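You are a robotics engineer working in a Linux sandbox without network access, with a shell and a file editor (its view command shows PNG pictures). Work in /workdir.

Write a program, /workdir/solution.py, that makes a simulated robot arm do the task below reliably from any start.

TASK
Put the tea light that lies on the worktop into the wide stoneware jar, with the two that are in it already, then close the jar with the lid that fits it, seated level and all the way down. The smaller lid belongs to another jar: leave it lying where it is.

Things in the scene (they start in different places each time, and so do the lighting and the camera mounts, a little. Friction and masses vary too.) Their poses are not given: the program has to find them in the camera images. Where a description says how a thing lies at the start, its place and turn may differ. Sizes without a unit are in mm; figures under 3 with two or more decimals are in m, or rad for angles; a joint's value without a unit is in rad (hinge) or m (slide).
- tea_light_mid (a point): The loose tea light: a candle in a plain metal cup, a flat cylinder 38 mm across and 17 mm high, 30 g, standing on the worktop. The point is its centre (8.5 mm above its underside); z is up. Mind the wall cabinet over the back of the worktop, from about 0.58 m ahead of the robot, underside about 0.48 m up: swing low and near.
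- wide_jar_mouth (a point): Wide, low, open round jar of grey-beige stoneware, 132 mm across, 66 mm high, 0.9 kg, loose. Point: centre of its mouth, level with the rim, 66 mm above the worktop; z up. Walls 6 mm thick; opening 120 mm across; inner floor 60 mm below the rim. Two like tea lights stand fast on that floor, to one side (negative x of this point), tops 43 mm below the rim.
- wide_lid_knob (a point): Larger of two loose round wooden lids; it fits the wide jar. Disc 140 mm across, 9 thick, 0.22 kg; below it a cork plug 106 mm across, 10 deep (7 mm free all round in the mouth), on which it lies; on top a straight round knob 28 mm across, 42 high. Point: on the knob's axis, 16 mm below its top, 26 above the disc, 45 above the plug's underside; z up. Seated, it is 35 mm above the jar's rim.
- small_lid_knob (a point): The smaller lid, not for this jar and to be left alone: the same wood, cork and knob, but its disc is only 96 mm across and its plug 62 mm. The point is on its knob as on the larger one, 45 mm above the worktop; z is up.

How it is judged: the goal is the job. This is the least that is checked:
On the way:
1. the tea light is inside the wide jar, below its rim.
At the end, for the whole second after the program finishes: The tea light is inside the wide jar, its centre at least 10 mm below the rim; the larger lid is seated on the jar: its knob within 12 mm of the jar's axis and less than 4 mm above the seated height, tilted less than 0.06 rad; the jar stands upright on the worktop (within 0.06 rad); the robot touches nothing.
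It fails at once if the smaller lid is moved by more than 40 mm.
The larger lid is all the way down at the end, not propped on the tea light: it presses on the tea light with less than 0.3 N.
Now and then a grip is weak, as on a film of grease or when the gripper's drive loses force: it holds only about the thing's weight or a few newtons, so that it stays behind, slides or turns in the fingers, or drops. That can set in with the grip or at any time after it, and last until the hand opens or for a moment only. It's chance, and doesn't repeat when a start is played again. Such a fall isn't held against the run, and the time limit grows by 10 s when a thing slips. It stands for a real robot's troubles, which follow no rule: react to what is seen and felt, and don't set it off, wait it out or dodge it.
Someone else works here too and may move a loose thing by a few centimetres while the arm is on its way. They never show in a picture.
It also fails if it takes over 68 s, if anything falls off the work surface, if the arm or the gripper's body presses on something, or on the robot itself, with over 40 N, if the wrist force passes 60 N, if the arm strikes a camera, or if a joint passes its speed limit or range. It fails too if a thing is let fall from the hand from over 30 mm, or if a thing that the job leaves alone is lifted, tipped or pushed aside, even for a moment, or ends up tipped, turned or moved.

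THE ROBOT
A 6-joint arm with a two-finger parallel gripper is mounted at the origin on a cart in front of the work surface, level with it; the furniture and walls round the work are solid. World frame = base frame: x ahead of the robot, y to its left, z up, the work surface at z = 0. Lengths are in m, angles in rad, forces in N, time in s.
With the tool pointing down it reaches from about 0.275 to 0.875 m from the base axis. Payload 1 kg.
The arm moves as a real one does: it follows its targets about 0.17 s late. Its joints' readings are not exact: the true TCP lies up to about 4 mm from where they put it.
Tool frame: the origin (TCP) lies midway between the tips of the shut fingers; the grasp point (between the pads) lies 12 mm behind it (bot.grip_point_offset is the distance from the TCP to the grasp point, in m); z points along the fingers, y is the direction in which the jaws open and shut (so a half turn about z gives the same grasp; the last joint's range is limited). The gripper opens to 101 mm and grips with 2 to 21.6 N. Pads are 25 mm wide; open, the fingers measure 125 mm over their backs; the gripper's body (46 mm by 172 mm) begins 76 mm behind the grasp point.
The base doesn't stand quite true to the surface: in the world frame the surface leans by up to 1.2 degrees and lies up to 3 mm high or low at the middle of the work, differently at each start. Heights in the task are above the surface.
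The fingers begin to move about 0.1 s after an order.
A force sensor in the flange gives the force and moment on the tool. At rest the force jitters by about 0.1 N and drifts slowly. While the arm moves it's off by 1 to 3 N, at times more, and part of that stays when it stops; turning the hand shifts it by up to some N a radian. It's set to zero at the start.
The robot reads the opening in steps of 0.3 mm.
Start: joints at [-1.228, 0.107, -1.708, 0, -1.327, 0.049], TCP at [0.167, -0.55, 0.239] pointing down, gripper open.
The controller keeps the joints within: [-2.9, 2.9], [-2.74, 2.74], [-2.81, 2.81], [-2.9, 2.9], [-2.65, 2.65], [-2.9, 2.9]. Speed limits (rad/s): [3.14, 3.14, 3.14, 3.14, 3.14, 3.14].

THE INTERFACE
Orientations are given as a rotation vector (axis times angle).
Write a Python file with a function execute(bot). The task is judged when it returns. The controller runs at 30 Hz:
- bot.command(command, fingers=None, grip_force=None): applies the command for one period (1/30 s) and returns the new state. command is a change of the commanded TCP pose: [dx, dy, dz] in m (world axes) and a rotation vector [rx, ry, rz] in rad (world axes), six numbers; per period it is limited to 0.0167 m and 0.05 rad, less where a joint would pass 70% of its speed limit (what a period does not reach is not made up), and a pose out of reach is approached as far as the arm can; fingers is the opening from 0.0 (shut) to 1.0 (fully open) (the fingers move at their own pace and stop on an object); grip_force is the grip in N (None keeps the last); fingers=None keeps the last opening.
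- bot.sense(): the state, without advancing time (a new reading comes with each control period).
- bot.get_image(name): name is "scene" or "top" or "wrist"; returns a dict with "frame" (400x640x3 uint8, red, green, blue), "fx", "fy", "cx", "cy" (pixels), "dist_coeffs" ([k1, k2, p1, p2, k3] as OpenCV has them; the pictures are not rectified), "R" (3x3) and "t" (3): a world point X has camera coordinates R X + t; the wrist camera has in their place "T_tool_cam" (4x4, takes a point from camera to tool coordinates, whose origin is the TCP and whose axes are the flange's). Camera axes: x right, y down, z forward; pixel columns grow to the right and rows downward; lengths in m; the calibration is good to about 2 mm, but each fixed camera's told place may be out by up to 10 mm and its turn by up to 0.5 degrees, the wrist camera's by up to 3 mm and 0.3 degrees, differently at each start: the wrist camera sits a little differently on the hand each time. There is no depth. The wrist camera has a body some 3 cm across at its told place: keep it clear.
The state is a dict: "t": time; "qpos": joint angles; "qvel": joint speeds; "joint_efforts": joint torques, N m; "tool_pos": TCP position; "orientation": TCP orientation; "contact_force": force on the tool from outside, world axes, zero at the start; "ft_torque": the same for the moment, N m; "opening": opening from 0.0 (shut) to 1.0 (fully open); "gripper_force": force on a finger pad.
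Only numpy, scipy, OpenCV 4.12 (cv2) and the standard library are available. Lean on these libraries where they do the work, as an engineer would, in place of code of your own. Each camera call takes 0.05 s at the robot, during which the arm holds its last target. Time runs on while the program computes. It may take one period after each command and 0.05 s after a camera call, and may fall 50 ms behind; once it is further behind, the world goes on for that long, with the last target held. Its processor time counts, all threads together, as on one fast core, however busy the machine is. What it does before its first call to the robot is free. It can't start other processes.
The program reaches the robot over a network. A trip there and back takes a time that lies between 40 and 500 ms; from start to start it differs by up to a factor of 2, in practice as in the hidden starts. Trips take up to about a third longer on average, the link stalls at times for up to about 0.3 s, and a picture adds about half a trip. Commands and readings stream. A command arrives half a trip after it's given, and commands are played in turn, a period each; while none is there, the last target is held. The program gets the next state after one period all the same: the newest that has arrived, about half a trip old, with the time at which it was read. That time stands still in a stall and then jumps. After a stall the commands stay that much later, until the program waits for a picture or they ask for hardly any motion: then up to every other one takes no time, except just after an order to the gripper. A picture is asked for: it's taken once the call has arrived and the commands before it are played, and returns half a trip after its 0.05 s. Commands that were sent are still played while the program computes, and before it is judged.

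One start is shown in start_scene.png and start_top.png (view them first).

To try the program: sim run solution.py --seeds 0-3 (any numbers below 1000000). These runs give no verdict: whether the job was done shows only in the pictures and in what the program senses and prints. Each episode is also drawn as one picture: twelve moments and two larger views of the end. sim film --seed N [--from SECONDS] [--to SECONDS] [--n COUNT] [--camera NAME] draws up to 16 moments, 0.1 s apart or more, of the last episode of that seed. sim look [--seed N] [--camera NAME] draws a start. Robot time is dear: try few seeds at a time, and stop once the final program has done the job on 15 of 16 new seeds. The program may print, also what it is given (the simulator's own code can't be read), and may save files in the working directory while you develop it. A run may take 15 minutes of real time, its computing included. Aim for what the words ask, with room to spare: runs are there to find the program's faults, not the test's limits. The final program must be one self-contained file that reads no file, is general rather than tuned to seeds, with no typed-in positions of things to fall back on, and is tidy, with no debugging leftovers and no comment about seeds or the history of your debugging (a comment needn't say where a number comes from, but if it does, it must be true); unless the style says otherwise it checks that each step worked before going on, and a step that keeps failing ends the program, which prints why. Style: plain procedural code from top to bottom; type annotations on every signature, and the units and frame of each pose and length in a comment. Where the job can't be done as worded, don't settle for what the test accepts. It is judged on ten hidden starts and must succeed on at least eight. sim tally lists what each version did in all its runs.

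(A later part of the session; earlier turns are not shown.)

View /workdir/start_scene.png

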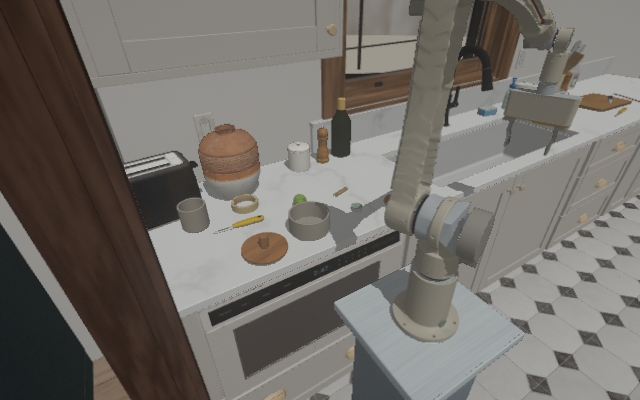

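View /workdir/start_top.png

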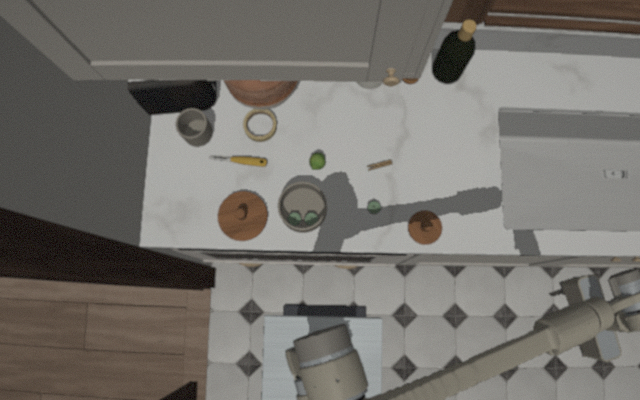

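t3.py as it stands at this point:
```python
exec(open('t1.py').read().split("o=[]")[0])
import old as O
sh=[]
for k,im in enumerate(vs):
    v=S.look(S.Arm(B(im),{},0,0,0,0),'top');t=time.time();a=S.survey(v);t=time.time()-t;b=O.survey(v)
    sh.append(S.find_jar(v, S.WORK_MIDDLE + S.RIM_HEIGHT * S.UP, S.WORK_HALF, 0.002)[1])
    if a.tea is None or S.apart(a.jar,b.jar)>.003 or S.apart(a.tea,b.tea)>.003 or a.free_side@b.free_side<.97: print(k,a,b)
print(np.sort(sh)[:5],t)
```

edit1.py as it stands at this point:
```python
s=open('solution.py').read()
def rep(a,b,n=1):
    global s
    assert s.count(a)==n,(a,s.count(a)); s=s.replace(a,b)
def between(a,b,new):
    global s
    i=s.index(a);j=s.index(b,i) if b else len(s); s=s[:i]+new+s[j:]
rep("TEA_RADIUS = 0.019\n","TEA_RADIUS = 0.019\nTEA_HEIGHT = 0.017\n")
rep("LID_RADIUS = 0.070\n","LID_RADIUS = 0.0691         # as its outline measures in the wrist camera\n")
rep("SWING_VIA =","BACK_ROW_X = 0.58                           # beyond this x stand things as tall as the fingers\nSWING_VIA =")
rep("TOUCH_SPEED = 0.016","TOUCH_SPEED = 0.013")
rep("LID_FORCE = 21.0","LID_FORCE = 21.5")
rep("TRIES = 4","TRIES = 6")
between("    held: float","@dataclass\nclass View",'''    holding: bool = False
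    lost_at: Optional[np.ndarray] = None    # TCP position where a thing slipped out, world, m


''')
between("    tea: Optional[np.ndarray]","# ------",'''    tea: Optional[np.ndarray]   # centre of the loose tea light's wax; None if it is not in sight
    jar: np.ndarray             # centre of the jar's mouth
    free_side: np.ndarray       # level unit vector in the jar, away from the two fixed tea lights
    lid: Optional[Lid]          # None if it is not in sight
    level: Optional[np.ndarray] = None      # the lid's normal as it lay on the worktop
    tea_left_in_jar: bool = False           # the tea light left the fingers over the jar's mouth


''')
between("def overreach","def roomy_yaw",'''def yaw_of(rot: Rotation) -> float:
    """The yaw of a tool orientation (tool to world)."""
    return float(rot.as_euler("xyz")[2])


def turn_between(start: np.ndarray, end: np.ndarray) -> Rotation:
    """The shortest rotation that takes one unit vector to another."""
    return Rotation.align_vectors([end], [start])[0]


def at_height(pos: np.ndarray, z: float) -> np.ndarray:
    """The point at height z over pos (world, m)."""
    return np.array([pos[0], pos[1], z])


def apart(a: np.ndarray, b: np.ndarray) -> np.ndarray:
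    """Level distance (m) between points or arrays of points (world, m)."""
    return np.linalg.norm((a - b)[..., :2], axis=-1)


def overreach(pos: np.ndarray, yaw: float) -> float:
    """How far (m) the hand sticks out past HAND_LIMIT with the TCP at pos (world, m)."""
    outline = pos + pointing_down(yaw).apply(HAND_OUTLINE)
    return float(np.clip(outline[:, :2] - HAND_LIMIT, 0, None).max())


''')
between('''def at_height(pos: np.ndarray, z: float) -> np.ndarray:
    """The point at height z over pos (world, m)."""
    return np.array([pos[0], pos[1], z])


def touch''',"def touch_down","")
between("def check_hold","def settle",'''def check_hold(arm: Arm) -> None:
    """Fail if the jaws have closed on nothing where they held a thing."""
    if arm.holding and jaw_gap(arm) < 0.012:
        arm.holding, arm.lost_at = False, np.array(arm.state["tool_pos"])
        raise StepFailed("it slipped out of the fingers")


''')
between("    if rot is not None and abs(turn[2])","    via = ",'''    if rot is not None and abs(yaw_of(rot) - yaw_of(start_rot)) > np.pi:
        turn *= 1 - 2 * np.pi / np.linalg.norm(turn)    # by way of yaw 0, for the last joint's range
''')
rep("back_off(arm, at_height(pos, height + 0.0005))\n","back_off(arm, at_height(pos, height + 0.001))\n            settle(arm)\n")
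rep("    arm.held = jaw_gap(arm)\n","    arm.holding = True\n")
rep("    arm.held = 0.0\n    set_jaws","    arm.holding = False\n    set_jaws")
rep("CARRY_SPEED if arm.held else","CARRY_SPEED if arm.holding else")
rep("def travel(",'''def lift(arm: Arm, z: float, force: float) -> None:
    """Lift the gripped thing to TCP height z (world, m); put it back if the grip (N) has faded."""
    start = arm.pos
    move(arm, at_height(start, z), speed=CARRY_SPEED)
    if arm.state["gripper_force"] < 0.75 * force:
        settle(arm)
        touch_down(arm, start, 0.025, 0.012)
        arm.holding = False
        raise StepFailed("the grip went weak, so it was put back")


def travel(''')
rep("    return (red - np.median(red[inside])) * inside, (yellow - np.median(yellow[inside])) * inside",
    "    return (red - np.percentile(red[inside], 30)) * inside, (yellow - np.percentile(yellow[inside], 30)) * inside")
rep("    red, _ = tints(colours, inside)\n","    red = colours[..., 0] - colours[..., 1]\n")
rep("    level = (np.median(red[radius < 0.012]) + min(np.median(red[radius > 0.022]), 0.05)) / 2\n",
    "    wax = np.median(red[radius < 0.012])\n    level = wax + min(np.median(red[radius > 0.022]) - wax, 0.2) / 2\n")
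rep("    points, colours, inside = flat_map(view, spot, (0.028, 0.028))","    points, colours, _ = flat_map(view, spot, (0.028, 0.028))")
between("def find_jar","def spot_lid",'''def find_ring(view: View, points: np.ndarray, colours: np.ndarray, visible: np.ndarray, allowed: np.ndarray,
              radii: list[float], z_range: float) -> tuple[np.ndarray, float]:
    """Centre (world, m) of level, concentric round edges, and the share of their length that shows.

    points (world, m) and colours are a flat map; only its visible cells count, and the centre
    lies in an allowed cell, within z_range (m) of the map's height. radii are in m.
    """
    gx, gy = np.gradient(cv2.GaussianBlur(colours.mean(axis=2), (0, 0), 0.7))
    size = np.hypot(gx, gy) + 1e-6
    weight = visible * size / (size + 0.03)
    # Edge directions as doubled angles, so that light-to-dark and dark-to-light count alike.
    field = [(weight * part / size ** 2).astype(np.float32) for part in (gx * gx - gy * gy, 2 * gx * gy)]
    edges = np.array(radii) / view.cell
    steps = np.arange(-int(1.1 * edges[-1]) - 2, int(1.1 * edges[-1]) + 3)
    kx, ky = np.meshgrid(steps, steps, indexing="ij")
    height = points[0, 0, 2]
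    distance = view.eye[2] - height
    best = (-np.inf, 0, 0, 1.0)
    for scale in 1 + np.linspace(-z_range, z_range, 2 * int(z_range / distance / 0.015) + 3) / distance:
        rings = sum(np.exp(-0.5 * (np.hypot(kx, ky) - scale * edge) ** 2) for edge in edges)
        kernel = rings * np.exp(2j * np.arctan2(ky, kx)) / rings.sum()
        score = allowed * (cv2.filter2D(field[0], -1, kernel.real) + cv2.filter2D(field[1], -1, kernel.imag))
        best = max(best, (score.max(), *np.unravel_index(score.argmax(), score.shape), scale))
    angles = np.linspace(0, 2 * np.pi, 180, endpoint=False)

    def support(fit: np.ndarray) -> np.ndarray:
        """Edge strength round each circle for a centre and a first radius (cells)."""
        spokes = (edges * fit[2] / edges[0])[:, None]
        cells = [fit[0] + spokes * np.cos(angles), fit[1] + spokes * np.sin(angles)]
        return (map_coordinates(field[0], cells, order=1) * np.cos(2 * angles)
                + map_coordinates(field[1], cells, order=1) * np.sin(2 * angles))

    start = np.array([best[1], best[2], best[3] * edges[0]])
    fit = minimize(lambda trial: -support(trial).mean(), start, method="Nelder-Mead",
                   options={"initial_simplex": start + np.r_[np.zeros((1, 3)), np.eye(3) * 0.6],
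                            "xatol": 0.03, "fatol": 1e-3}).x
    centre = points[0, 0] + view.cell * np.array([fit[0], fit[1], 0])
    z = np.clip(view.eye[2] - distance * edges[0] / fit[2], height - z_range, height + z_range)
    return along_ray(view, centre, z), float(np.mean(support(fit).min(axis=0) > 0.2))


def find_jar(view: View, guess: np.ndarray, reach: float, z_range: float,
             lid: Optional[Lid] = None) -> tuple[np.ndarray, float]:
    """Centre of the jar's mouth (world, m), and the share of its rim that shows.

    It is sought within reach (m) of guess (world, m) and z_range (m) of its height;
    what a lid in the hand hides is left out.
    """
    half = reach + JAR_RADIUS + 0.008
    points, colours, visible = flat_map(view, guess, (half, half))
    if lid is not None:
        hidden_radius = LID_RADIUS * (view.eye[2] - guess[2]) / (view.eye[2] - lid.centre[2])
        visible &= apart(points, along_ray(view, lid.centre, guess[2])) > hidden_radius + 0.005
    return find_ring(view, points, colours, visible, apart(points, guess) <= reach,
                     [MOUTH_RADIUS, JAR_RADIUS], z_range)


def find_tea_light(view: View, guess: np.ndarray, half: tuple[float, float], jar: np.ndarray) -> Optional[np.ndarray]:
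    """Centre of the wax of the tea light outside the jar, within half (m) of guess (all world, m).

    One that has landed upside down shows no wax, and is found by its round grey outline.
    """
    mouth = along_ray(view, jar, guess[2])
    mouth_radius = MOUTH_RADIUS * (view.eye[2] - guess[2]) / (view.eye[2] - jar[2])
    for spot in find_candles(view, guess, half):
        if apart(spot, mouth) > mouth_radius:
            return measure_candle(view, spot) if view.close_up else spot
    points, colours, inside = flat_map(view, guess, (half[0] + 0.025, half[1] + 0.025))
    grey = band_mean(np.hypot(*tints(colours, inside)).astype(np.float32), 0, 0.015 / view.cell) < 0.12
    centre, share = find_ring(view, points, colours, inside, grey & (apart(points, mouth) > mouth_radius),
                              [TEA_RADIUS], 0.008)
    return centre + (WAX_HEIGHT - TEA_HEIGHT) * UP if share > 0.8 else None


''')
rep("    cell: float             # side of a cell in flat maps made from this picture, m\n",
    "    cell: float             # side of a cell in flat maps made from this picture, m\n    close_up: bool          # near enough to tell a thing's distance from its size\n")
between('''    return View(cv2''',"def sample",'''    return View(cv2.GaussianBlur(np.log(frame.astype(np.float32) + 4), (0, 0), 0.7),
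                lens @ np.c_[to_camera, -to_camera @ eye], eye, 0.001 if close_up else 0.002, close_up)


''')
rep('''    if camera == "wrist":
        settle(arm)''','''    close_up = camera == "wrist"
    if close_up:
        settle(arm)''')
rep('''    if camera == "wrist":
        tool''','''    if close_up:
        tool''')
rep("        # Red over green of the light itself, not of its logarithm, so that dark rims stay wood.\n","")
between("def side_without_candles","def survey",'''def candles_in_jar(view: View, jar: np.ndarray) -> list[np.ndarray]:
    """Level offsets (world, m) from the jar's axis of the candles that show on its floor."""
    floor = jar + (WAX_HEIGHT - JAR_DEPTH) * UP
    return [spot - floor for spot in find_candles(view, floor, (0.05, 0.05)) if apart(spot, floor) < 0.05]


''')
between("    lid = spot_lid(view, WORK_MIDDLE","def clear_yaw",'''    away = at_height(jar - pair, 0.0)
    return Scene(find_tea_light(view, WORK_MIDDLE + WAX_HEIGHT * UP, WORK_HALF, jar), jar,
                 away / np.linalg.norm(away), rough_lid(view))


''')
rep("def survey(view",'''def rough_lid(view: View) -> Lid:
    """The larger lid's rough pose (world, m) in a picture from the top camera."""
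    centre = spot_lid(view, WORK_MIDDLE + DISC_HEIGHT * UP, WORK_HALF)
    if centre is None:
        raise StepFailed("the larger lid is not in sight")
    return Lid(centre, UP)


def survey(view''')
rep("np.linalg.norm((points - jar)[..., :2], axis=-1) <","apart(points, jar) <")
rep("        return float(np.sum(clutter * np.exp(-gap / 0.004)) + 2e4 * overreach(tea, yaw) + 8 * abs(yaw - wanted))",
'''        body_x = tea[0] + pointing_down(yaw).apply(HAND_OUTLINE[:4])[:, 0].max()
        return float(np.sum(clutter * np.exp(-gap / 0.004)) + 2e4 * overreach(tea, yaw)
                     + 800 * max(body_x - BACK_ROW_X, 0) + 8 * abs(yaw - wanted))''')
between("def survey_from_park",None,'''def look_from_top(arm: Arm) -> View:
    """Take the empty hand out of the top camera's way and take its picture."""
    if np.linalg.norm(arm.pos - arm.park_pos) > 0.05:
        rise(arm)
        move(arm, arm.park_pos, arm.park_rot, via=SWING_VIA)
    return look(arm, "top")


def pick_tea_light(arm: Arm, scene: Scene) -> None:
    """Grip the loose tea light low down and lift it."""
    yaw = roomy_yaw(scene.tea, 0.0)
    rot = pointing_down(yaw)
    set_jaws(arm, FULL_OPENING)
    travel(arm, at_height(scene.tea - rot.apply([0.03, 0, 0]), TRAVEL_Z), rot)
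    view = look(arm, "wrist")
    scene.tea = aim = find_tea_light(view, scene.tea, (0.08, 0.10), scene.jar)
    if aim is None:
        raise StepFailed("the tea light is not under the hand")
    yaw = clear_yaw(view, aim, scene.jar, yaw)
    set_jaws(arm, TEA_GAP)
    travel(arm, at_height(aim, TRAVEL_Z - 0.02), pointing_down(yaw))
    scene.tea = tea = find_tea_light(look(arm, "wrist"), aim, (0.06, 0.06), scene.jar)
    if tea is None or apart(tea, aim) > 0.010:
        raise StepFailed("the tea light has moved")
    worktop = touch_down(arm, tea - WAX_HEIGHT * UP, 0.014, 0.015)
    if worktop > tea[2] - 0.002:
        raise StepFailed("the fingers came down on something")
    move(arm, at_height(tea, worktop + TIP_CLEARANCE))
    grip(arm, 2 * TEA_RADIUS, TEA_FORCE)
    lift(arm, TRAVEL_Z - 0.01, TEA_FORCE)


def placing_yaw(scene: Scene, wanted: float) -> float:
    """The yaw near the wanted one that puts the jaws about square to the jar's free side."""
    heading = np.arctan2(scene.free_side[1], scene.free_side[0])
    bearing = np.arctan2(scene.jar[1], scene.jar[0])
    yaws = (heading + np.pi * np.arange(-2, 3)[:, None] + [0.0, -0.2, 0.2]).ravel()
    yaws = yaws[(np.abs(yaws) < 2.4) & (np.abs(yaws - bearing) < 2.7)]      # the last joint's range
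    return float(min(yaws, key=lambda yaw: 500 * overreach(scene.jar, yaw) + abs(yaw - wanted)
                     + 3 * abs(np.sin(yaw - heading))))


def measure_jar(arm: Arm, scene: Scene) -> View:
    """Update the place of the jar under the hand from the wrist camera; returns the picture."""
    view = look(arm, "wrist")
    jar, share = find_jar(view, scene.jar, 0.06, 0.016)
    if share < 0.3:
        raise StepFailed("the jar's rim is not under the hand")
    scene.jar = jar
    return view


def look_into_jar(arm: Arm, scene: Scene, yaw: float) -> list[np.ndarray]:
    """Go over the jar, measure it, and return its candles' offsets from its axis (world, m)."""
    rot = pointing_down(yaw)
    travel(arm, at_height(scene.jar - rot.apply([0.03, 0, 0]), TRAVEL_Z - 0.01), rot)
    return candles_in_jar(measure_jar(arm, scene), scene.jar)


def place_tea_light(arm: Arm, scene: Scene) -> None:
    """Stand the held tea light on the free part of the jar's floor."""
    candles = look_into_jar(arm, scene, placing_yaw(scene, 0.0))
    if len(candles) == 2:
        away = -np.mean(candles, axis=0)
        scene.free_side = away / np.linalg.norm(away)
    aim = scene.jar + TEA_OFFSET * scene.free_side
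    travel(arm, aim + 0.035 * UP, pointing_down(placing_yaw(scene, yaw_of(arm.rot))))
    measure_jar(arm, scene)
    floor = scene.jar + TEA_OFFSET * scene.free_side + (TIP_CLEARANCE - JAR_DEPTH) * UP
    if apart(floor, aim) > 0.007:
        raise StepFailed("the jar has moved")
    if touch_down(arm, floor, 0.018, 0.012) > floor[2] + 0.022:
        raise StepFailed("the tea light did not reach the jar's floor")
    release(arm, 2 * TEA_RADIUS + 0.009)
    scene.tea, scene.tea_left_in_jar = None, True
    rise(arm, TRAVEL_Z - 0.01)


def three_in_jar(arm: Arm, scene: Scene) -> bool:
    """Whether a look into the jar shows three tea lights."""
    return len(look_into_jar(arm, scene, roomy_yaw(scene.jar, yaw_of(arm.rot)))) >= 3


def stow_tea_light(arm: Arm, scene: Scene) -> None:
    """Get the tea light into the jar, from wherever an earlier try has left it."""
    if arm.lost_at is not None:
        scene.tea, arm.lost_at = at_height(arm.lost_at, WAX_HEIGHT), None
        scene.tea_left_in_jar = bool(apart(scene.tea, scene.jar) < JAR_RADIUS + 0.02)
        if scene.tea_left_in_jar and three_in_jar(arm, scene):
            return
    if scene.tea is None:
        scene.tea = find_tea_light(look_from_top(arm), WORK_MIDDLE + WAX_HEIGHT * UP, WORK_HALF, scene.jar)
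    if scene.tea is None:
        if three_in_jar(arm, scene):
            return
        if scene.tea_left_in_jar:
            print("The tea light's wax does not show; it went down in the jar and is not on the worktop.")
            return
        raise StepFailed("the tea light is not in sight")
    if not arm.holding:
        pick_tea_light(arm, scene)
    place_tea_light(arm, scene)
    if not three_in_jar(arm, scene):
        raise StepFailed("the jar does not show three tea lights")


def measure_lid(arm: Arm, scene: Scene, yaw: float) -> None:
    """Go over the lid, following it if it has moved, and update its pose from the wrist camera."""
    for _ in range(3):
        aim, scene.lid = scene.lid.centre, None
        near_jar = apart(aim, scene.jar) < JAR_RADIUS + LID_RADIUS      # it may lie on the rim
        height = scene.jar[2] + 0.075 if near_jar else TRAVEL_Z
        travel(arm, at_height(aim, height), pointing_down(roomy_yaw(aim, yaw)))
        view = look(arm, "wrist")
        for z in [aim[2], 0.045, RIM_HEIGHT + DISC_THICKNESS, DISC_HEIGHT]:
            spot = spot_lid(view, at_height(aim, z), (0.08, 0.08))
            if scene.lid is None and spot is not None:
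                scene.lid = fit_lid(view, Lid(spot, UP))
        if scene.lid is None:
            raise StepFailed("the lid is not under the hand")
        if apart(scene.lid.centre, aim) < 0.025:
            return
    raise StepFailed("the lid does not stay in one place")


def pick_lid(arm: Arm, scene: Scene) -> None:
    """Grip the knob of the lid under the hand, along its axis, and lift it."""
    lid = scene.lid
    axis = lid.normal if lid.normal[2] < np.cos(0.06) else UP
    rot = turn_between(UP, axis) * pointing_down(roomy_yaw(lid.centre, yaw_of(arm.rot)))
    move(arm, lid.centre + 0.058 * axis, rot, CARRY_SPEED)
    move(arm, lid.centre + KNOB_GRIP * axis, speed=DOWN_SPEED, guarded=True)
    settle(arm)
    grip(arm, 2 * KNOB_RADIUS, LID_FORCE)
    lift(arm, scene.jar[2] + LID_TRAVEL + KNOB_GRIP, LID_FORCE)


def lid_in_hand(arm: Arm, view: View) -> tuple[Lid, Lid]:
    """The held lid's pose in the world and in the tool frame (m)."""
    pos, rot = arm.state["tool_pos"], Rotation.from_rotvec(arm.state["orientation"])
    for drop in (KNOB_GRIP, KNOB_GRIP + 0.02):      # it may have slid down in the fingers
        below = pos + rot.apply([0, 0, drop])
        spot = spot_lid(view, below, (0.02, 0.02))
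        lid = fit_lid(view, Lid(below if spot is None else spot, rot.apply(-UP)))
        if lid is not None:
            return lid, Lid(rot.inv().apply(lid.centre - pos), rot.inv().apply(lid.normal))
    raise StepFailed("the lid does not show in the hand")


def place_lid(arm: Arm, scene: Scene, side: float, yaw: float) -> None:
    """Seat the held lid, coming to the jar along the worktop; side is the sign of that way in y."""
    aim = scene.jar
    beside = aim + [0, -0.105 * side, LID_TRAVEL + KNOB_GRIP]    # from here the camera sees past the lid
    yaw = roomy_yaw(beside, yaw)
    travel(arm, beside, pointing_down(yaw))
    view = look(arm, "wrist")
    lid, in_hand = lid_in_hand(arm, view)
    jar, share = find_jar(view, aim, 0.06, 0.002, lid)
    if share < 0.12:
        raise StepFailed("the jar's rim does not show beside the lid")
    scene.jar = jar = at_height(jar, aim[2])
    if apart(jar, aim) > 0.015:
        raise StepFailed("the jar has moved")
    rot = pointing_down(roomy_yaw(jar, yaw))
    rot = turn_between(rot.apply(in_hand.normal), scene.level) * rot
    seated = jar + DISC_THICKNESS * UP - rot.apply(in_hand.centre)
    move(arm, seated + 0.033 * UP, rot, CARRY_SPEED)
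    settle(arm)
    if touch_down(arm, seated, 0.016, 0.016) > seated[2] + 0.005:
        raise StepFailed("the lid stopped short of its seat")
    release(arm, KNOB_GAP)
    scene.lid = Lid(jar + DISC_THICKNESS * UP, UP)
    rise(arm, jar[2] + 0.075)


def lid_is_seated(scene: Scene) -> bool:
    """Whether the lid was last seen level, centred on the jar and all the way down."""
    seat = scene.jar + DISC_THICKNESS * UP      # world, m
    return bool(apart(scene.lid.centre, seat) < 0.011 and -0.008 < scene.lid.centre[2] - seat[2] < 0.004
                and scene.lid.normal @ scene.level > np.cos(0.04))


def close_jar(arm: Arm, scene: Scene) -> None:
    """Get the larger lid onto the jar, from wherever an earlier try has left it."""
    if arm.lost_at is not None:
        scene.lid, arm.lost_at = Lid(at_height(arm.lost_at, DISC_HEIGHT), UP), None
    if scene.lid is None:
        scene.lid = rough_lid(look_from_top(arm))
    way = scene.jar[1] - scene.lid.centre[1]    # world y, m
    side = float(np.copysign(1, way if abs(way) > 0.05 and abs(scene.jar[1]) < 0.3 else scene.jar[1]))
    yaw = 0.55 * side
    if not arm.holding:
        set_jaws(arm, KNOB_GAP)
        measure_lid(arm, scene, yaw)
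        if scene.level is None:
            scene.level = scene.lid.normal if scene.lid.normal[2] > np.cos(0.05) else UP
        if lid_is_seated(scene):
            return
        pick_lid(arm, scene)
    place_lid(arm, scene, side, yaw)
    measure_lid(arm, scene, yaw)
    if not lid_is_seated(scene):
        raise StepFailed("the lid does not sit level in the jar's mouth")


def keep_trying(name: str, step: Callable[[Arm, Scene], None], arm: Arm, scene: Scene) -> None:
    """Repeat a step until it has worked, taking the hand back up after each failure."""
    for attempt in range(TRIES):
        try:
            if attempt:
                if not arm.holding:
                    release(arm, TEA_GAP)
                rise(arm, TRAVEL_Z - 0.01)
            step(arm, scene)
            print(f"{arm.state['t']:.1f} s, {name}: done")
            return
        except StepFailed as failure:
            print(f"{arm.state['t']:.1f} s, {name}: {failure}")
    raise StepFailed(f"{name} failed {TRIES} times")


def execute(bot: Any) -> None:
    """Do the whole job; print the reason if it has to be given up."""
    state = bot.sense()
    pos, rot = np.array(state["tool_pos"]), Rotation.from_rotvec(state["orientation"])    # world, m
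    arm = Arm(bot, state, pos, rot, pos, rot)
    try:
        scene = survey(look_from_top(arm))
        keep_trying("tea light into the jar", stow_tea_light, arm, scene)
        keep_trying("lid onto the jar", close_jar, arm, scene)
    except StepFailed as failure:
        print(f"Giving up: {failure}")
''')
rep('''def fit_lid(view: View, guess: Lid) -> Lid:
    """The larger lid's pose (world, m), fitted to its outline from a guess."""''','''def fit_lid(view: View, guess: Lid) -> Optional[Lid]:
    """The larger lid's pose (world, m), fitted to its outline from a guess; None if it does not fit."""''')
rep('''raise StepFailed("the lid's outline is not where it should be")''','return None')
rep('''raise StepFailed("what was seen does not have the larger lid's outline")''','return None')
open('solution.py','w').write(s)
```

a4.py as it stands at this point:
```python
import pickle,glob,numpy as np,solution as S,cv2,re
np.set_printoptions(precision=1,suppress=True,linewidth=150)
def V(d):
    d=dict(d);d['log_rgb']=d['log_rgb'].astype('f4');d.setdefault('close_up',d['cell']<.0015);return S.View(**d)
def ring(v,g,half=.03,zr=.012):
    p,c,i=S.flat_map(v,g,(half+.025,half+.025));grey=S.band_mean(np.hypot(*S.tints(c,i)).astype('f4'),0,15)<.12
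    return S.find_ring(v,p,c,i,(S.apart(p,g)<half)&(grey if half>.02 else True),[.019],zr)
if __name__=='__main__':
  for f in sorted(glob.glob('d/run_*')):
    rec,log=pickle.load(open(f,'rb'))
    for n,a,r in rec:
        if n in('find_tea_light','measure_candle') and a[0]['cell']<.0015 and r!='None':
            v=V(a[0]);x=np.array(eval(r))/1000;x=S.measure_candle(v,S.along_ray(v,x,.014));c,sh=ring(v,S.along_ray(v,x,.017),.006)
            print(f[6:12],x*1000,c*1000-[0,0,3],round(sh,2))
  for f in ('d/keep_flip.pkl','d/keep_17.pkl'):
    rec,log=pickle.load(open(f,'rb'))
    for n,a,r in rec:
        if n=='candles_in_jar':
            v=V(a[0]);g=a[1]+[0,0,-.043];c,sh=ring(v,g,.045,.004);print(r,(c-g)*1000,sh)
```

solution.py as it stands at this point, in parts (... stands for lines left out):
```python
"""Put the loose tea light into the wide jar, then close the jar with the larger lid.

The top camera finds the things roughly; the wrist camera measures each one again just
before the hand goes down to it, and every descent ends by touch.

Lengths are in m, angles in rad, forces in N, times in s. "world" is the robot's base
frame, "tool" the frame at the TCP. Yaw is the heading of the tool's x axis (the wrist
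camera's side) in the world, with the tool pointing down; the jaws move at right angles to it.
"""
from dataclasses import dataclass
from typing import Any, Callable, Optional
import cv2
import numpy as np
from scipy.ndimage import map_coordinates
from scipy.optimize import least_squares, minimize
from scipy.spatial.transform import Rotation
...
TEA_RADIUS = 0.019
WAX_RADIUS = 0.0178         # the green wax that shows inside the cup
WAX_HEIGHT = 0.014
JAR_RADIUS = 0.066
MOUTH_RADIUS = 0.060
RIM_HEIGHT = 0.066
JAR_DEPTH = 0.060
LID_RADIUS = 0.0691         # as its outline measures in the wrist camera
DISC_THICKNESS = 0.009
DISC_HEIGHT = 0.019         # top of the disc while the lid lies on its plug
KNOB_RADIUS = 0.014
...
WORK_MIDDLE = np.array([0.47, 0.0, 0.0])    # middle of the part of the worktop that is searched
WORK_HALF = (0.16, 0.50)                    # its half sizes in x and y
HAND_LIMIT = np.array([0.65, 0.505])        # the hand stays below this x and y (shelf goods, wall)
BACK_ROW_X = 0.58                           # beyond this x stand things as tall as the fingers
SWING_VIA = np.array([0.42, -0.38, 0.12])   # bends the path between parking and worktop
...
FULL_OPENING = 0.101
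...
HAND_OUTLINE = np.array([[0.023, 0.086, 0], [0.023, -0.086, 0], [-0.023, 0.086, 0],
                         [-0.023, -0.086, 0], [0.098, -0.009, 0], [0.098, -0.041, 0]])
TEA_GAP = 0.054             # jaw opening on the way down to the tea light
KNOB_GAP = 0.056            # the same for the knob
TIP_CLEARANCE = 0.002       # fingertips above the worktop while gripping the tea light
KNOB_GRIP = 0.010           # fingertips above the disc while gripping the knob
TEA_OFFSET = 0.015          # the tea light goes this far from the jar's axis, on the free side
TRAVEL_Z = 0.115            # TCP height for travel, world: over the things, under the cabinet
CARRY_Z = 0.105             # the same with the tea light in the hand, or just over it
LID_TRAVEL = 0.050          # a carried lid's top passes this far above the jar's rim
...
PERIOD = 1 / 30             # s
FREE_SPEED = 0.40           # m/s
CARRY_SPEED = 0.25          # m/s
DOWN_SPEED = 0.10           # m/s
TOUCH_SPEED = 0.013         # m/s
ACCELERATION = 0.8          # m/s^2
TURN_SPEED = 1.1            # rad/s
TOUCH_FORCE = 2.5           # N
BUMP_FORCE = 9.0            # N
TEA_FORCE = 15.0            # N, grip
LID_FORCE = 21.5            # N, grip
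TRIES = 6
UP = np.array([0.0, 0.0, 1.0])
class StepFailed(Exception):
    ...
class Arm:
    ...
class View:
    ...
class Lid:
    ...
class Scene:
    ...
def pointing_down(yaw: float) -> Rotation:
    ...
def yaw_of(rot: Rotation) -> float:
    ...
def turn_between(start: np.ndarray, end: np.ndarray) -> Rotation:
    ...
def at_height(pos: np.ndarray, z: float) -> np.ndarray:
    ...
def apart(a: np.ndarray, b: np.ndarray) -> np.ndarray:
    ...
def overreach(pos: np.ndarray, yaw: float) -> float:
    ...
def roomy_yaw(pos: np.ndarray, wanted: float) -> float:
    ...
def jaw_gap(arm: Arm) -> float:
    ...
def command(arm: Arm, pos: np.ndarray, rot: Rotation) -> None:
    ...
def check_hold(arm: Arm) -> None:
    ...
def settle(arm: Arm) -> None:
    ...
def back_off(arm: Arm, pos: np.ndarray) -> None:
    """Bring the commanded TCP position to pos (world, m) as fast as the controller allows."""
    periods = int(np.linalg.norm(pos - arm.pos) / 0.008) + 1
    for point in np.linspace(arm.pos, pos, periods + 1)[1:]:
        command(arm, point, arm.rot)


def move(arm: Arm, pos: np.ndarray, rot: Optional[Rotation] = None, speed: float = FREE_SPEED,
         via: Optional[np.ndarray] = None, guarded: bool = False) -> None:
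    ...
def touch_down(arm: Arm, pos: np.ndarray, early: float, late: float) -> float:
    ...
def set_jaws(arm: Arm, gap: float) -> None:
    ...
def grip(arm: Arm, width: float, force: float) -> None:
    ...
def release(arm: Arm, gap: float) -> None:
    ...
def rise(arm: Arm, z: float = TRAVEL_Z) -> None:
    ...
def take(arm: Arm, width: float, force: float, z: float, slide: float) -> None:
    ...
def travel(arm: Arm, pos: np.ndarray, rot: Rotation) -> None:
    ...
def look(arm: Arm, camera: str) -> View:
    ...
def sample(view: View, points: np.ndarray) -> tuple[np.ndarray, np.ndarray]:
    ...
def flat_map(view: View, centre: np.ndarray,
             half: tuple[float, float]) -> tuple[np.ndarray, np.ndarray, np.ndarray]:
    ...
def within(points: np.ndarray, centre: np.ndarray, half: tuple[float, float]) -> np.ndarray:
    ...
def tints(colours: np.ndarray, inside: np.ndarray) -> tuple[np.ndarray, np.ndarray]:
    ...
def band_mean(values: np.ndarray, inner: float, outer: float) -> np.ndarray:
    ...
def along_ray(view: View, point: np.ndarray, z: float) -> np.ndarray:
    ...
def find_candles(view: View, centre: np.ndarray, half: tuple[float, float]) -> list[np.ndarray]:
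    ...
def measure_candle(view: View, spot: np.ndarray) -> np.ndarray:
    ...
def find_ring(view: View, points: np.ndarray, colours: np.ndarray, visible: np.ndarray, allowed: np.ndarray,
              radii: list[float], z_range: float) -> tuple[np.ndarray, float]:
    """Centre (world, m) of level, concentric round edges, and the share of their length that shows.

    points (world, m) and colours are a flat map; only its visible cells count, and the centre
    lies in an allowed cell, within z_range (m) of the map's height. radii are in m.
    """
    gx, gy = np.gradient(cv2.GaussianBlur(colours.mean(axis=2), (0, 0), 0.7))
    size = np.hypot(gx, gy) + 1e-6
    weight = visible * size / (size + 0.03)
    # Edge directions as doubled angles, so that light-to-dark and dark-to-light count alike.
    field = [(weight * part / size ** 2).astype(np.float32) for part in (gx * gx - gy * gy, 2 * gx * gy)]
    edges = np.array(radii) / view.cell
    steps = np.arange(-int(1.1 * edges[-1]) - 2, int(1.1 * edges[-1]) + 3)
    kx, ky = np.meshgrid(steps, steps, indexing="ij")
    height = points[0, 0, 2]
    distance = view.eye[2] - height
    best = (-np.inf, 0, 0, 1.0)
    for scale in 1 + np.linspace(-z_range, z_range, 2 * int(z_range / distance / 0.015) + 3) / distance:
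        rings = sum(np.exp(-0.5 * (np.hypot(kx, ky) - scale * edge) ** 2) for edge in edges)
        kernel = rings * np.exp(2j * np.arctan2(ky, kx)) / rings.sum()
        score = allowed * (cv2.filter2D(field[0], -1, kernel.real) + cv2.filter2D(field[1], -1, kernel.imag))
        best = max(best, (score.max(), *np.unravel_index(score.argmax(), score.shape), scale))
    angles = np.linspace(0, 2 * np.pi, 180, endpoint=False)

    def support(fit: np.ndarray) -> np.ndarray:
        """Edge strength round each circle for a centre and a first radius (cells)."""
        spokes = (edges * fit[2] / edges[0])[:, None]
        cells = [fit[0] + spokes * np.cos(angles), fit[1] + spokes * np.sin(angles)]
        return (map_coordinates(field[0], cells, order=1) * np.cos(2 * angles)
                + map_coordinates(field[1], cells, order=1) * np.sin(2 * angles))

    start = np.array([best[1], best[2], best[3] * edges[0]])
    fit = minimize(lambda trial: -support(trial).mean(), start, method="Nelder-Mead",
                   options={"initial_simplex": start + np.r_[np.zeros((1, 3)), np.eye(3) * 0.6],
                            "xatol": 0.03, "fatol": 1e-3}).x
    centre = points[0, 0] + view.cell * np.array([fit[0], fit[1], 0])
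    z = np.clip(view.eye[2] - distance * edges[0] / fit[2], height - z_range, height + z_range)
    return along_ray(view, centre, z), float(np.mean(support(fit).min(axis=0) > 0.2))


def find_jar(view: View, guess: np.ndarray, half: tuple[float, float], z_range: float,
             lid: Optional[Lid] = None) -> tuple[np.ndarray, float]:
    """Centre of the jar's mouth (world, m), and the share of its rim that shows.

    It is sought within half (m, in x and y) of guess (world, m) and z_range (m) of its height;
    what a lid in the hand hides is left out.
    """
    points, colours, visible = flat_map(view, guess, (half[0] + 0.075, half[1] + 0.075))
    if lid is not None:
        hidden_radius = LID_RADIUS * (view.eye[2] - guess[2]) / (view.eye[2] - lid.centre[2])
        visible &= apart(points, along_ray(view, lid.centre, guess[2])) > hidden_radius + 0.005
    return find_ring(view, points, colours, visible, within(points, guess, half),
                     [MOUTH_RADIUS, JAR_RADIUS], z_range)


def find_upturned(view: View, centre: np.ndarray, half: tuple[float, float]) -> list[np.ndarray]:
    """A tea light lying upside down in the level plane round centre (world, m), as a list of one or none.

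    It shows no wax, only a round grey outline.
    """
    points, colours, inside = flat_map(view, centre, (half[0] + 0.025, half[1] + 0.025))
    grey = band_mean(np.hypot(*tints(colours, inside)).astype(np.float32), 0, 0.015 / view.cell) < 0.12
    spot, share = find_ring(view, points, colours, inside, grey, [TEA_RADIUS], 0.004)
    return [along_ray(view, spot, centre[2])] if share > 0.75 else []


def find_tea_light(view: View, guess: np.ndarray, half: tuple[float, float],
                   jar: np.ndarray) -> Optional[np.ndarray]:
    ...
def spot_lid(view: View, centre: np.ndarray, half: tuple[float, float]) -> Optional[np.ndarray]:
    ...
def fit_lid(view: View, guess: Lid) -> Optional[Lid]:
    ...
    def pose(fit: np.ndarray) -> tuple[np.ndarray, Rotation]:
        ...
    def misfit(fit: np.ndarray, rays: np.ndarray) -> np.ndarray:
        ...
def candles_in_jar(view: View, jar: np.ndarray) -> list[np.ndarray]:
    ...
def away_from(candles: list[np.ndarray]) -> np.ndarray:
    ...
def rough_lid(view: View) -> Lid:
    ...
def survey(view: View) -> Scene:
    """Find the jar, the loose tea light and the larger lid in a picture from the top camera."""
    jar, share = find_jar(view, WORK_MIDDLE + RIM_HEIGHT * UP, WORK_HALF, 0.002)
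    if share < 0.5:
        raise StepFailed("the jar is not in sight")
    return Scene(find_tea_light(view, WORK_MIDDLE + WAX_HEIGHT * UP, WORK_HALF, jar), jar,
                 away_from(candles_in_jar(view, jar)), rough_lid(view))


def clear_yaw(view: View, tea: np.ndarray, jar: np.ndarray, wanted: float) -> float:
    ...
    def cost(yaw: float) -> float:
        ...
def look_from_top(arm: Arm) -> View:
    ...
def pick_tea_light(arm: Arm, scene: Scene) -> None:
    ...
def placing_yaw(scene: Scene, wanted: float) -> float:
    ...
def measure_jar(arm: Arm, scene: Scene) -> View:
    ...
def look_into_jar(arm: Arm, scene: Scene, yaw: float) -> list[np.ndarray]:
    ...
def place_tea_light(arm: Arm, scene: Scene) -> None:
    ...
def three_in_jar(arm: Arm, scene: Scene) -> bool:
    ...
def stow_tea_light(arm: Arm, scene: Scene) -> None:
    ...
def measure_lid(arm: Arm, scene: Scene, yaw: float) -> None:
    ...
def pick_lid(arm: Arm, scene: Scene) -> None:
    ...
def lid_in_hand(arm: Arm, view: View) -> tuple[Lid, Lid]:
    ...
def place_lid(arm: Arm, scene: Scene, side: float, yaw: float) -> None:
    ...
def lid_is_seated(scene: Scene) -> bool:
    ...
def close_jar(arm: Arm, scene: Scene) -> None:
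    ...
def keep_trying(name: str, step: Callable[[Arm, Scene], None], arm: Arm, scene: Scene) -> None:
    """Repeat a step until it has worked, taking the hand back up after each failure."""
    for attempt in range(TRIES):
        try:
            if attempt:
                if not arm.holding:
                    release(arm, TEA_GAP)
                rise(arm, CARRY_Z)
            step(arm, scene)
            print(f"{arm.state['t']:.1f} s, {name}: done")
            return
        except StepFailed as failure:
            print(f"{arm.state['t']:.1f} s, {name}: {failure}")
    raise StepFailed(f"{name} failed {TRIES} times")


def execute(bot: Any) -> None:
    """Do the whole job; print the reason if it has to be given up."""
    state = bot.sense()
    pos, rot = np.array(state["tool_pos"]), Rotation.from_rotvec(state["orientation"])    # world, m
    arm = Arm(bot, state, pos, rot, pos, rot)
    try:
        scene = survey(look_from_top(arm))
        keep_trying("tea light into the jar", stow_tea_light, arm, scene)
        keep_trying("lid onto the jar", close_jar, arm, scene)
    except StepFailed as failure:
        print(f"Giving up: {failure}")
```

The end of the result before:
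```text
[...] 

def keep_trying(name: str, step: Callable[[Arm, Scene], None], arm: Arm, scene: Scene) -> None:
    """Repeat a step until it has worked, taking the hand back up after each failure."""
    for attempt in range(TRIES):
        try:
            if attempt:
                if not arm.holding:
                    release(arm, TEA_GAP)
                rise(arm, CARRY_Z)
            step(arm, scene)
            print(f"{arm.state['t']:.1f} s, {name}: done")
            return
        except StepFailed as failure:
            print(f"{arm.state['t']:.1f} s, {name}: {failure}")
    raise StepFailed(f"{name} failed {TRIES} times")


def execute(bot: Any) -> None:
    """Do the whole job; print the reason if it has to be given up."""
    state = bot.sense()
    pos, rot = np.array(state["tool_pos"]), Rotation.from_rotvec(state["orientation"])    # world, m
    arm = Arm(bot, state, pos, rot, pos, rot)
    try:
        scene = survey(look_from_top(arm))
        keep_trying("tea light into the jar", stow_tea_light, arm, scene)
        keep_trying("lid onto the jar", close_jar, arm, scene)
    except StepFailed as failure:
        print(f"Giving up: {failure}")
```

```bash
cd /workdir; cat > edit4.py <<'E'
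exec(open('edit1.py').read().split('rep("TEA_RADIUS')[0])
rep("    jar, share = find_jar(view, WORK_MIDDLE + RIM_HEIGHT * UP, WORK_HALF, 0.002)\n","    lid = rough_lid(view)\n    jar, share = find_jar(view, WORK_MIDDLE + RIM_HEIGHT * UP, WORK_HALF, 0.002, lid)\n")
rep("away_from(candles_in_jar(view, jar)), rough_lid(view))","away_from(candles_in_jar(view, jar)), lid)")
rep("what a lid in the hand hides is left out.","the part of the picture that a given lid covers is left out.")
rep("and every descent ends by touch.","and the force sensor watches every descent.")
rep("to pos (world, m) as fast as the controller allows.","to pos (world, m) quickly, without a ramp.")
open('solution.py','w').write(s)
E
python3 edit4.py; cat >> t3.py <<'E'
for k in (32,52):
    v=S.look(S.Arm(B(vs[k]),{},0,0,0,0),'top');a=S.survey(v);fl=a.jar-[0,0,.046];print(S.candles_in_jar(v,a.jar),[p-fl for p in S.find_candles(v,fl,(.06,.06))])
    p,c,i=S.flat_map(v,fl,(.075,.075));cv2.imwrite(f'm{k}.png',np.hstack([cv2.resize(x,None,fx=6,fy=6) for x in (np.exp(c[...,::-1])*1.5,np.repeat(128+600*S.tints(c,i)[0][...,None],3,2))]))
cv2.imwrite('m.png',np.vstack([cv2.imread('m32.png'),cv2.imread('m52.png')]))
E
python3 t3.py 73 | cut -c1-250
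```

View /workdir/m.png

```text
32 Scene(tea=array([0.496, 0.23 , 0.014]), jar=array([0.42261794, 0.03144244, 0.064     ]), free_side=array([-0.15282427, -0.98825338,  0.        ]), lid=Lid(centre=array([ 0.408, -0.332,  0.019]), normal=array([0., 0., 1.])), level=None, tea_left_in
52 Scene(tea=array([0.504, 0.168, 0.014]), jar=array([0.39462528, 0.26724035, 0.068     ]), free_side=array([0.11970875, 0.99280905, 0.        ]), lid=Lid(centre=array([ 0.416, -0.028,  0.019]), normal=array([0., 0., 1.])), level=None, tea_left_in_ja
70 Scene(tea=array([0.516, 0.278, 0.014]), jar=array([ 0.45061243, -0.27808917,  0.068     ]), free_side=array([-0.97926042,  0.2026056 ,  0.        ]), lid=Lid(centre=array([ 0.41 , -0.024,  0.019]), normal=array([0., 0., 1.])), level=None, tea_left
71 Scene(tea=None, jar=array([ 0.42502658, -0.07204796,  0.064     ]), free_side=array([ 0.41665471, -0.90906482,  0.        ]), lid=Lid(centre=array([0.452, 0.36 , 0.019]), normal=array([0., 0., 1.])), level=None, tea_left_in_jar=False) Scene(tea=No
[0.85555556 0.85555556 0.86666667 0.88333333 0.89444444] 0.4326026439666748
[array([-0.032,  0.008,  0.   ]), array([0.002, 0.036, 0.   ]), array([ 3.88167432e-02,  1.30143506e-02, -4.16333634e-17])] [array([-0.032,  0.008,  0.   ]), array([0.002, 0.036, 0.   ])]
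[array([-0.006, -0.03 ,  0.   ]), array([ 0.034, -0.012,  0.   ]), array([-3.30711174e-02, -5.75041333e-05, -4.16333634e-17])] [array([-0.006, -0.03 ,  0.   ]), array([ 0.034, -0.012,  0.   ])]
[ WARN:0@82.578] global loadsave.cpp:1063 imwrite_ Unsupported depth image for selected encoder is fallbacked to CV_8U.
```

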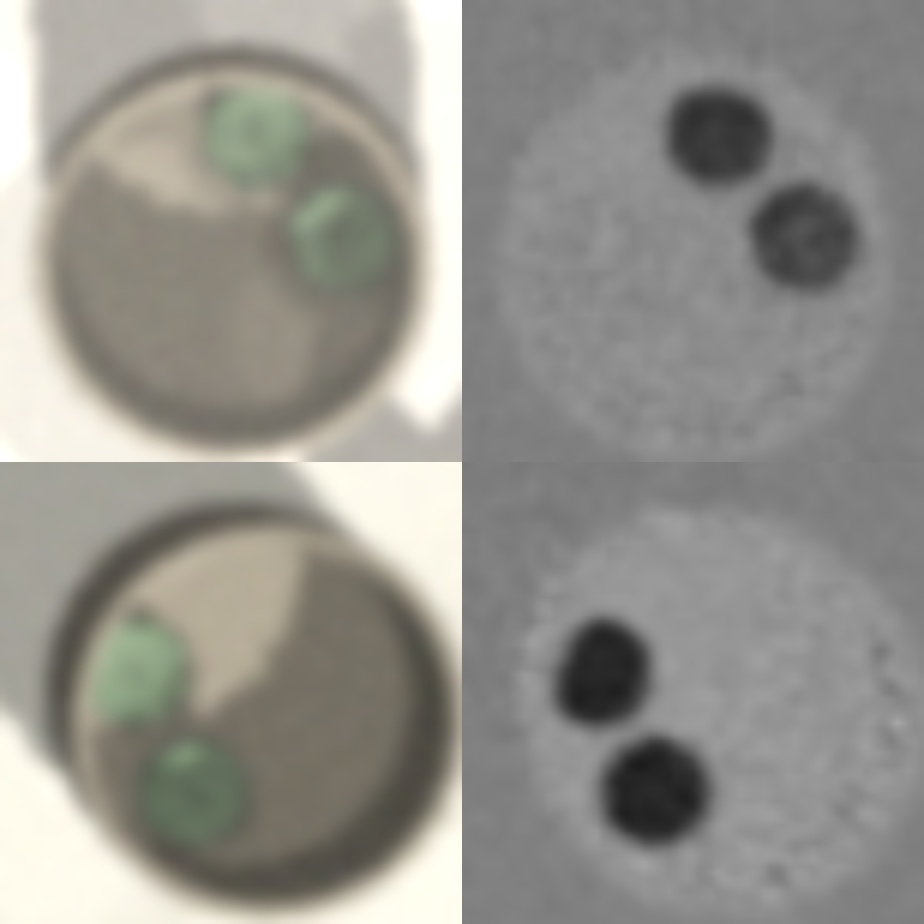

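```bash
cd /workdir; cat > edit5.py <<'E'
exec(open('edit1.py').read().split('rep("TEA_RADIUS')[0])
rep('''    fit = minimize(lambda trial: -support(trial).mean(), start, method="Nelder-Mead",
''','''    fit = minimize(lambda trial: -support(trial).mean(), start, method="Nelder-Mead",
                   bounds=list(zip(start - [3, 3, 1], start + [3, 3, 1])),
''')
rep("away_from(candles_in_jar(view, jar)), lid)","away_from(candles_in_jar(view, jar)[:2]), lid)")
open('solution.py','w').write(s)
E
python3 edit5.py; cat > t4.py <<'E'
exec(open('t3.py').read().split("for k in (32")[0])
from a4 import V
fr=S.find_ring;SH=[]
def g(*a):
    r=fr(*a)
    if len(a[5])==1: SH.append(round(r[1],2))
    return r
S.find_ring=g
for im in vs:
    v=S.look(S.Arm(B(im),{},0,0,0,0),'top');u=S.find_upturned(v,S.WORK_MIDDLE+.014*S.UP,S.WORK_HALF)
    if u: a=S.survey(v);print(np.round(u,3),a.tea,a.jar,SH.pop(-2))
print(sorted(SH)[-15:]);SH.clear()
for f in sorted(glob.glob('d/run_*'))+['d/keep_flip.pkl']:
    rec,log=pickle.load(open(f,'rb'))
    for n,a,r in rec:
        if n=='candles_in_jar': S.candles_in_jar(V(a[0]),a[1])
print(SH)
E
python3 t4.py 73 | cut -c1-200
```

```text
70 Scene(tea=array([0.516, 0.278, 0.014]), jar=array([ 0.45061243, -0.27808917,  0.068     ]), free_side=array([-0.97926042,  0.2026056 ,  0.        ]), lid=Lid(centre=array([ 0.41 , -0.024,  0.019]),
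71 Scene(tea=None, jar=array([ 0.42502658, -0.07204796,  0.064     ]), free_side=array([ 0.41665471, -0.90906482,  0.        ]), lid=Lid(centre=array([0.452, 0.36 , 0.019]), normal=array([0., 0., 1.])
[0.85555556 0.85555556 0.86666667 0.88333333 0.89444444] 0.40241336822509766
[[0.4 0.2 0. ]] [0.4 0.2 0. ] [ 0.4 -0.2  0.1] 1.0
[[ 0.5 -0.2  0. ]] [ 0.5 -0.2  0. ] [ 0.4 -0.1  0.1] 0.82
[[ 0.5 -0.1  0. ]] [ 0.5 -0.1  0. ] [ 0.4 -0.4  0.1] 1.0
[[0.6 0.4 0. ]] [ 0.4 -0.2  0. ] [0.4 0.3 0.1] 0.84
[[0.5 0.2 0. ]] [0.5 0.2 0. ] [ 0.4 -0.3  0.1] 0.8
[[0.6 0.4 0. ]] [ 0.4 -0.2  0. ] [0.4 0.3 0.1] 0.82
[[ 0.5 -0.2  0. ]] [ 0.5 -0.2  0. ] [ 0.4 -0.1  0.1] 0.83
[[0.6 0.4 0. ]] [0.4 0.1 0. ] [ 0.4 -0.3  0.1] 0.8
[[0.5 0.3 0. ]] [0.5 0.3 0. ] [ 0.4 -0.3  0.1] 0.81
[[0.6 0.4 0. ]] [0.4 0.3 0. ] [0.4 0.  0.1] 1.0
[[0.6 0.  0. ]] [0.5 0.2 0. ] [0.4 0.  0.1] 0.87
[[0.6 0.4 0. ]] [ 0.5 -0.2  0. ] [ 0.4 -0.1  0.1] 0.89
[[ 0.5 -0.1  0. ]] [ 0.5 -0.1  0. ] [ 0.4 -0.4  0.1] 1.0
[[ 0.5 -0.1  0. ]] [ 0.5 -0.1  0. ] [ 0.5 -0.4  0.1] 1.0
[[0.6 0.4 0. ]] [ 0.5 -0.1  0. ] [0.4 0.1 0.1] 0.82
[[0.6 0.4 0. ]] [ 0.5 -0.   0. ] [0.5 0.1 0.1] 0.89
[[ 0.5 -0.4  0. ]] [ 0.5 -0.4  0. ] [ 0.5 -0.1  0.1] 1.0
[[ 0.5 -0.3  0. ]] [ 0.5 -0.3  0. ] [0.5 0.3 0.1] 1.0
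[[0.5 0.2 0. ]] [0.5 0.2 0. ] [0.4 0.3 0.1] 0.86
[[0.6 0.4 0. ]] [ 0.4 -0.1  0. ] [ 0.5 -0.2  0.1] 0.78
[[0.6 0.2 0. ]] [0.4 0.1 0. ] [0.4 0.4 0.1] 0.91
[[0.6 0.4 0. ]] [0.4 0.  0. ] [ 0.5 -0.2  0.1] 0.97
[[0.6 0.4 0. ]] [0.5 0.4 0. ] [ 0.5 -0.4  0.1] 0.81
[[0.6 0.4 0. ]] [0.4 0.3 0. ] [ 0.4 -0.3  0.1] 0.83
[[0.6 0.3 0. ]] [ 0.4 -0.1  0. ] [0.4 0.3 0.1] 0.91
[[0.5 0.4 0. ]] [0.5 0.4 0. ] [0.5 0.1 0.1] 1.0
[[0.6 0.4 0. ]] [ 0.5 -0.2  0. ] [0.4 0.4 0.1] 0.82
[[0.6 0.4 0. ]] [0.4 0.1 0. ] [ 0.4 -0.2  0.1] 0.89
[[0.6 0.4 0. ]] [0.5 0.3 0. ] [ 0.5 -0.3  0.1] 0.96
[[0.6 0.2 0. ]] [0.5 0.3 0. ] [0.4 0.  0.1] 0.88
[[ 0.4 -0.1  0. ]] [ 0.4 -0.1  0. ] [0.4 0.3 0.1] 0.82
[[0.6 0.4 0. ]] [ 0.4 -0.2  0. ] [ 0.5 -0.   0.1] 0.84
[[0.5 0.4 0. ]] [0.5 0.4 0. ] [ 0.4 -0.2  0.1] 0.85
[0.7, 0.71, 0.71, 0.71, 0.74, 0.74, 0.74, 0.75, 0.75, 0.76, 0.78, 0.78, 0.86, 0.89, 0.94]
[0.56, 0.54, 0.36, 0.37, 0.46, 0.44, 0.54, 0.52, 0.62, 1.0, 1.0, 0.62, 0.46, 0.51, 0.6, 0.49, 1.0, 1.0]
```

```bash
cd /workdir; cat > edit6.py <<'E'
exec(open('edit1.py').read().split('rep("TEA_RADIUS')[0])
rep("    spot, share = find_ring(view, points, colours, inside, grey, [TEA_RADIUS], 0.004)\n    return [along_ray(view, spot, centre[2])] if share > 0.75 else []",
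"    allowed = grey & within(points, centre, half) & (points[..., 0] < BACK_ROW_X)\n    spot, share = find_ring(view, points, colours, inside, allowed, [TEA_RADIUS], 0.004)\n    return [along_ray(view, spot, centre[2])] if share > 0.8 else []")
rep('''    except StepFailed as failure:
        print(f"Giving up''','''        offset = 1000 * (scene.lid.centre - scene.jar - DISC_THICKNESS * UP)    # world, mm
        print(f"The lid is {np.hypot(*offset[:2]):.1f} mm from the jar's axis, {offset[2]:+.1f} mm from its "
              f"seated height, tilted {np.linalg.norm(np.cross(scene.lid.normal, scene.level)):.3f} rad.")
    except StepFailed as failure:
        print(f"Giving up''')
open('solution.py','w').write(s)
E
python3 edit6.py; python3 t4.py 73 | cut -c1-200 | tail -n 22 | grep -c "\[\[0.6"; python3 -m pyflakes solution.py 2>&1 | head -3; awk 'length>120' solution.py; sim run solution.py --seeds 1000-1003
```

```text
3
seed 1000: ran (30.82 s, 1.48 s of it while the program computed)
  peaks (forces smoothed over 0.04 s; joint_speed as a share of its limit): {'wrist_N': 8.97, 'joint_speed': 0.44}; upsets: ['tea_light was moved 30 mm at 1.4 s']
  printed:
    17.4 s, tea light into the jar: done
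    29.2 s, lid onto the jar: done
    The lid is 0.5 mm from the jar's axis, +0.6 mm from its seated height, tilted 0.006 rad.
seed 1001: ran (31.72 s, 1.32 s of it while the program computed)
  peaks (forces smoothed over 0.04 s; joint_speed as a share of its limit): {'wrist_N': 6.95, 'joint_speed': 0.46}; upsets: ['tea_light was moved 31 mm at 3.1 s']
  printed:
    18.1 s, tea light into the jar: done
    30.3 s, lid onto the jar: done
    The lid is 0.4 mm from the jar's axis, -0.4 mm from its seated height, tilted 0.002 rad.
seed 1002: ran (30.99 s, 1.36 s of it while the program computed)
  peaks (forces smoothed over 0.04 s; joint_speed as a share of its limit): {'wrist_N': 11.42, 'joint_speed': 0.25}
  printed:
    17.2 s, tea light into the jar: done
    29.5 s, lid onto the jar: done
    The lid is 0.7 mm from the jar's axis, -0.3 mm from its seated height, tilted 0.006 rad.
seed 1003: ran (34.34 s, 1.39 s of it while the program computed)
  peaks (forces smoothed over 0.04 s; joint_speed as a share of its limit): {'wrist_N': 11.95, 'joint_speed': 0.39}; upsets: ['tea_light was moved 34 mm at 2.6 s']
  printed:
    19.5 s, tea light into the jar: done
    32.9 s, lid onto the jar: done
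    The lid is 0.5 mm from the jar's axis, +0.7 mm from its seated height, tilted 0.004 rad.
seed 1000 drawn, picture: /workdir/pics/film_27_1000.png
seed 1001 drawn, picture: /workdir/pics/film_27_1001.png
seed 1002 drawn, picture: /workdir/pics/film_27_1002.png
seed 1003 drawn, picture: /workdir/pics/film_27_1003.png
4 run
```

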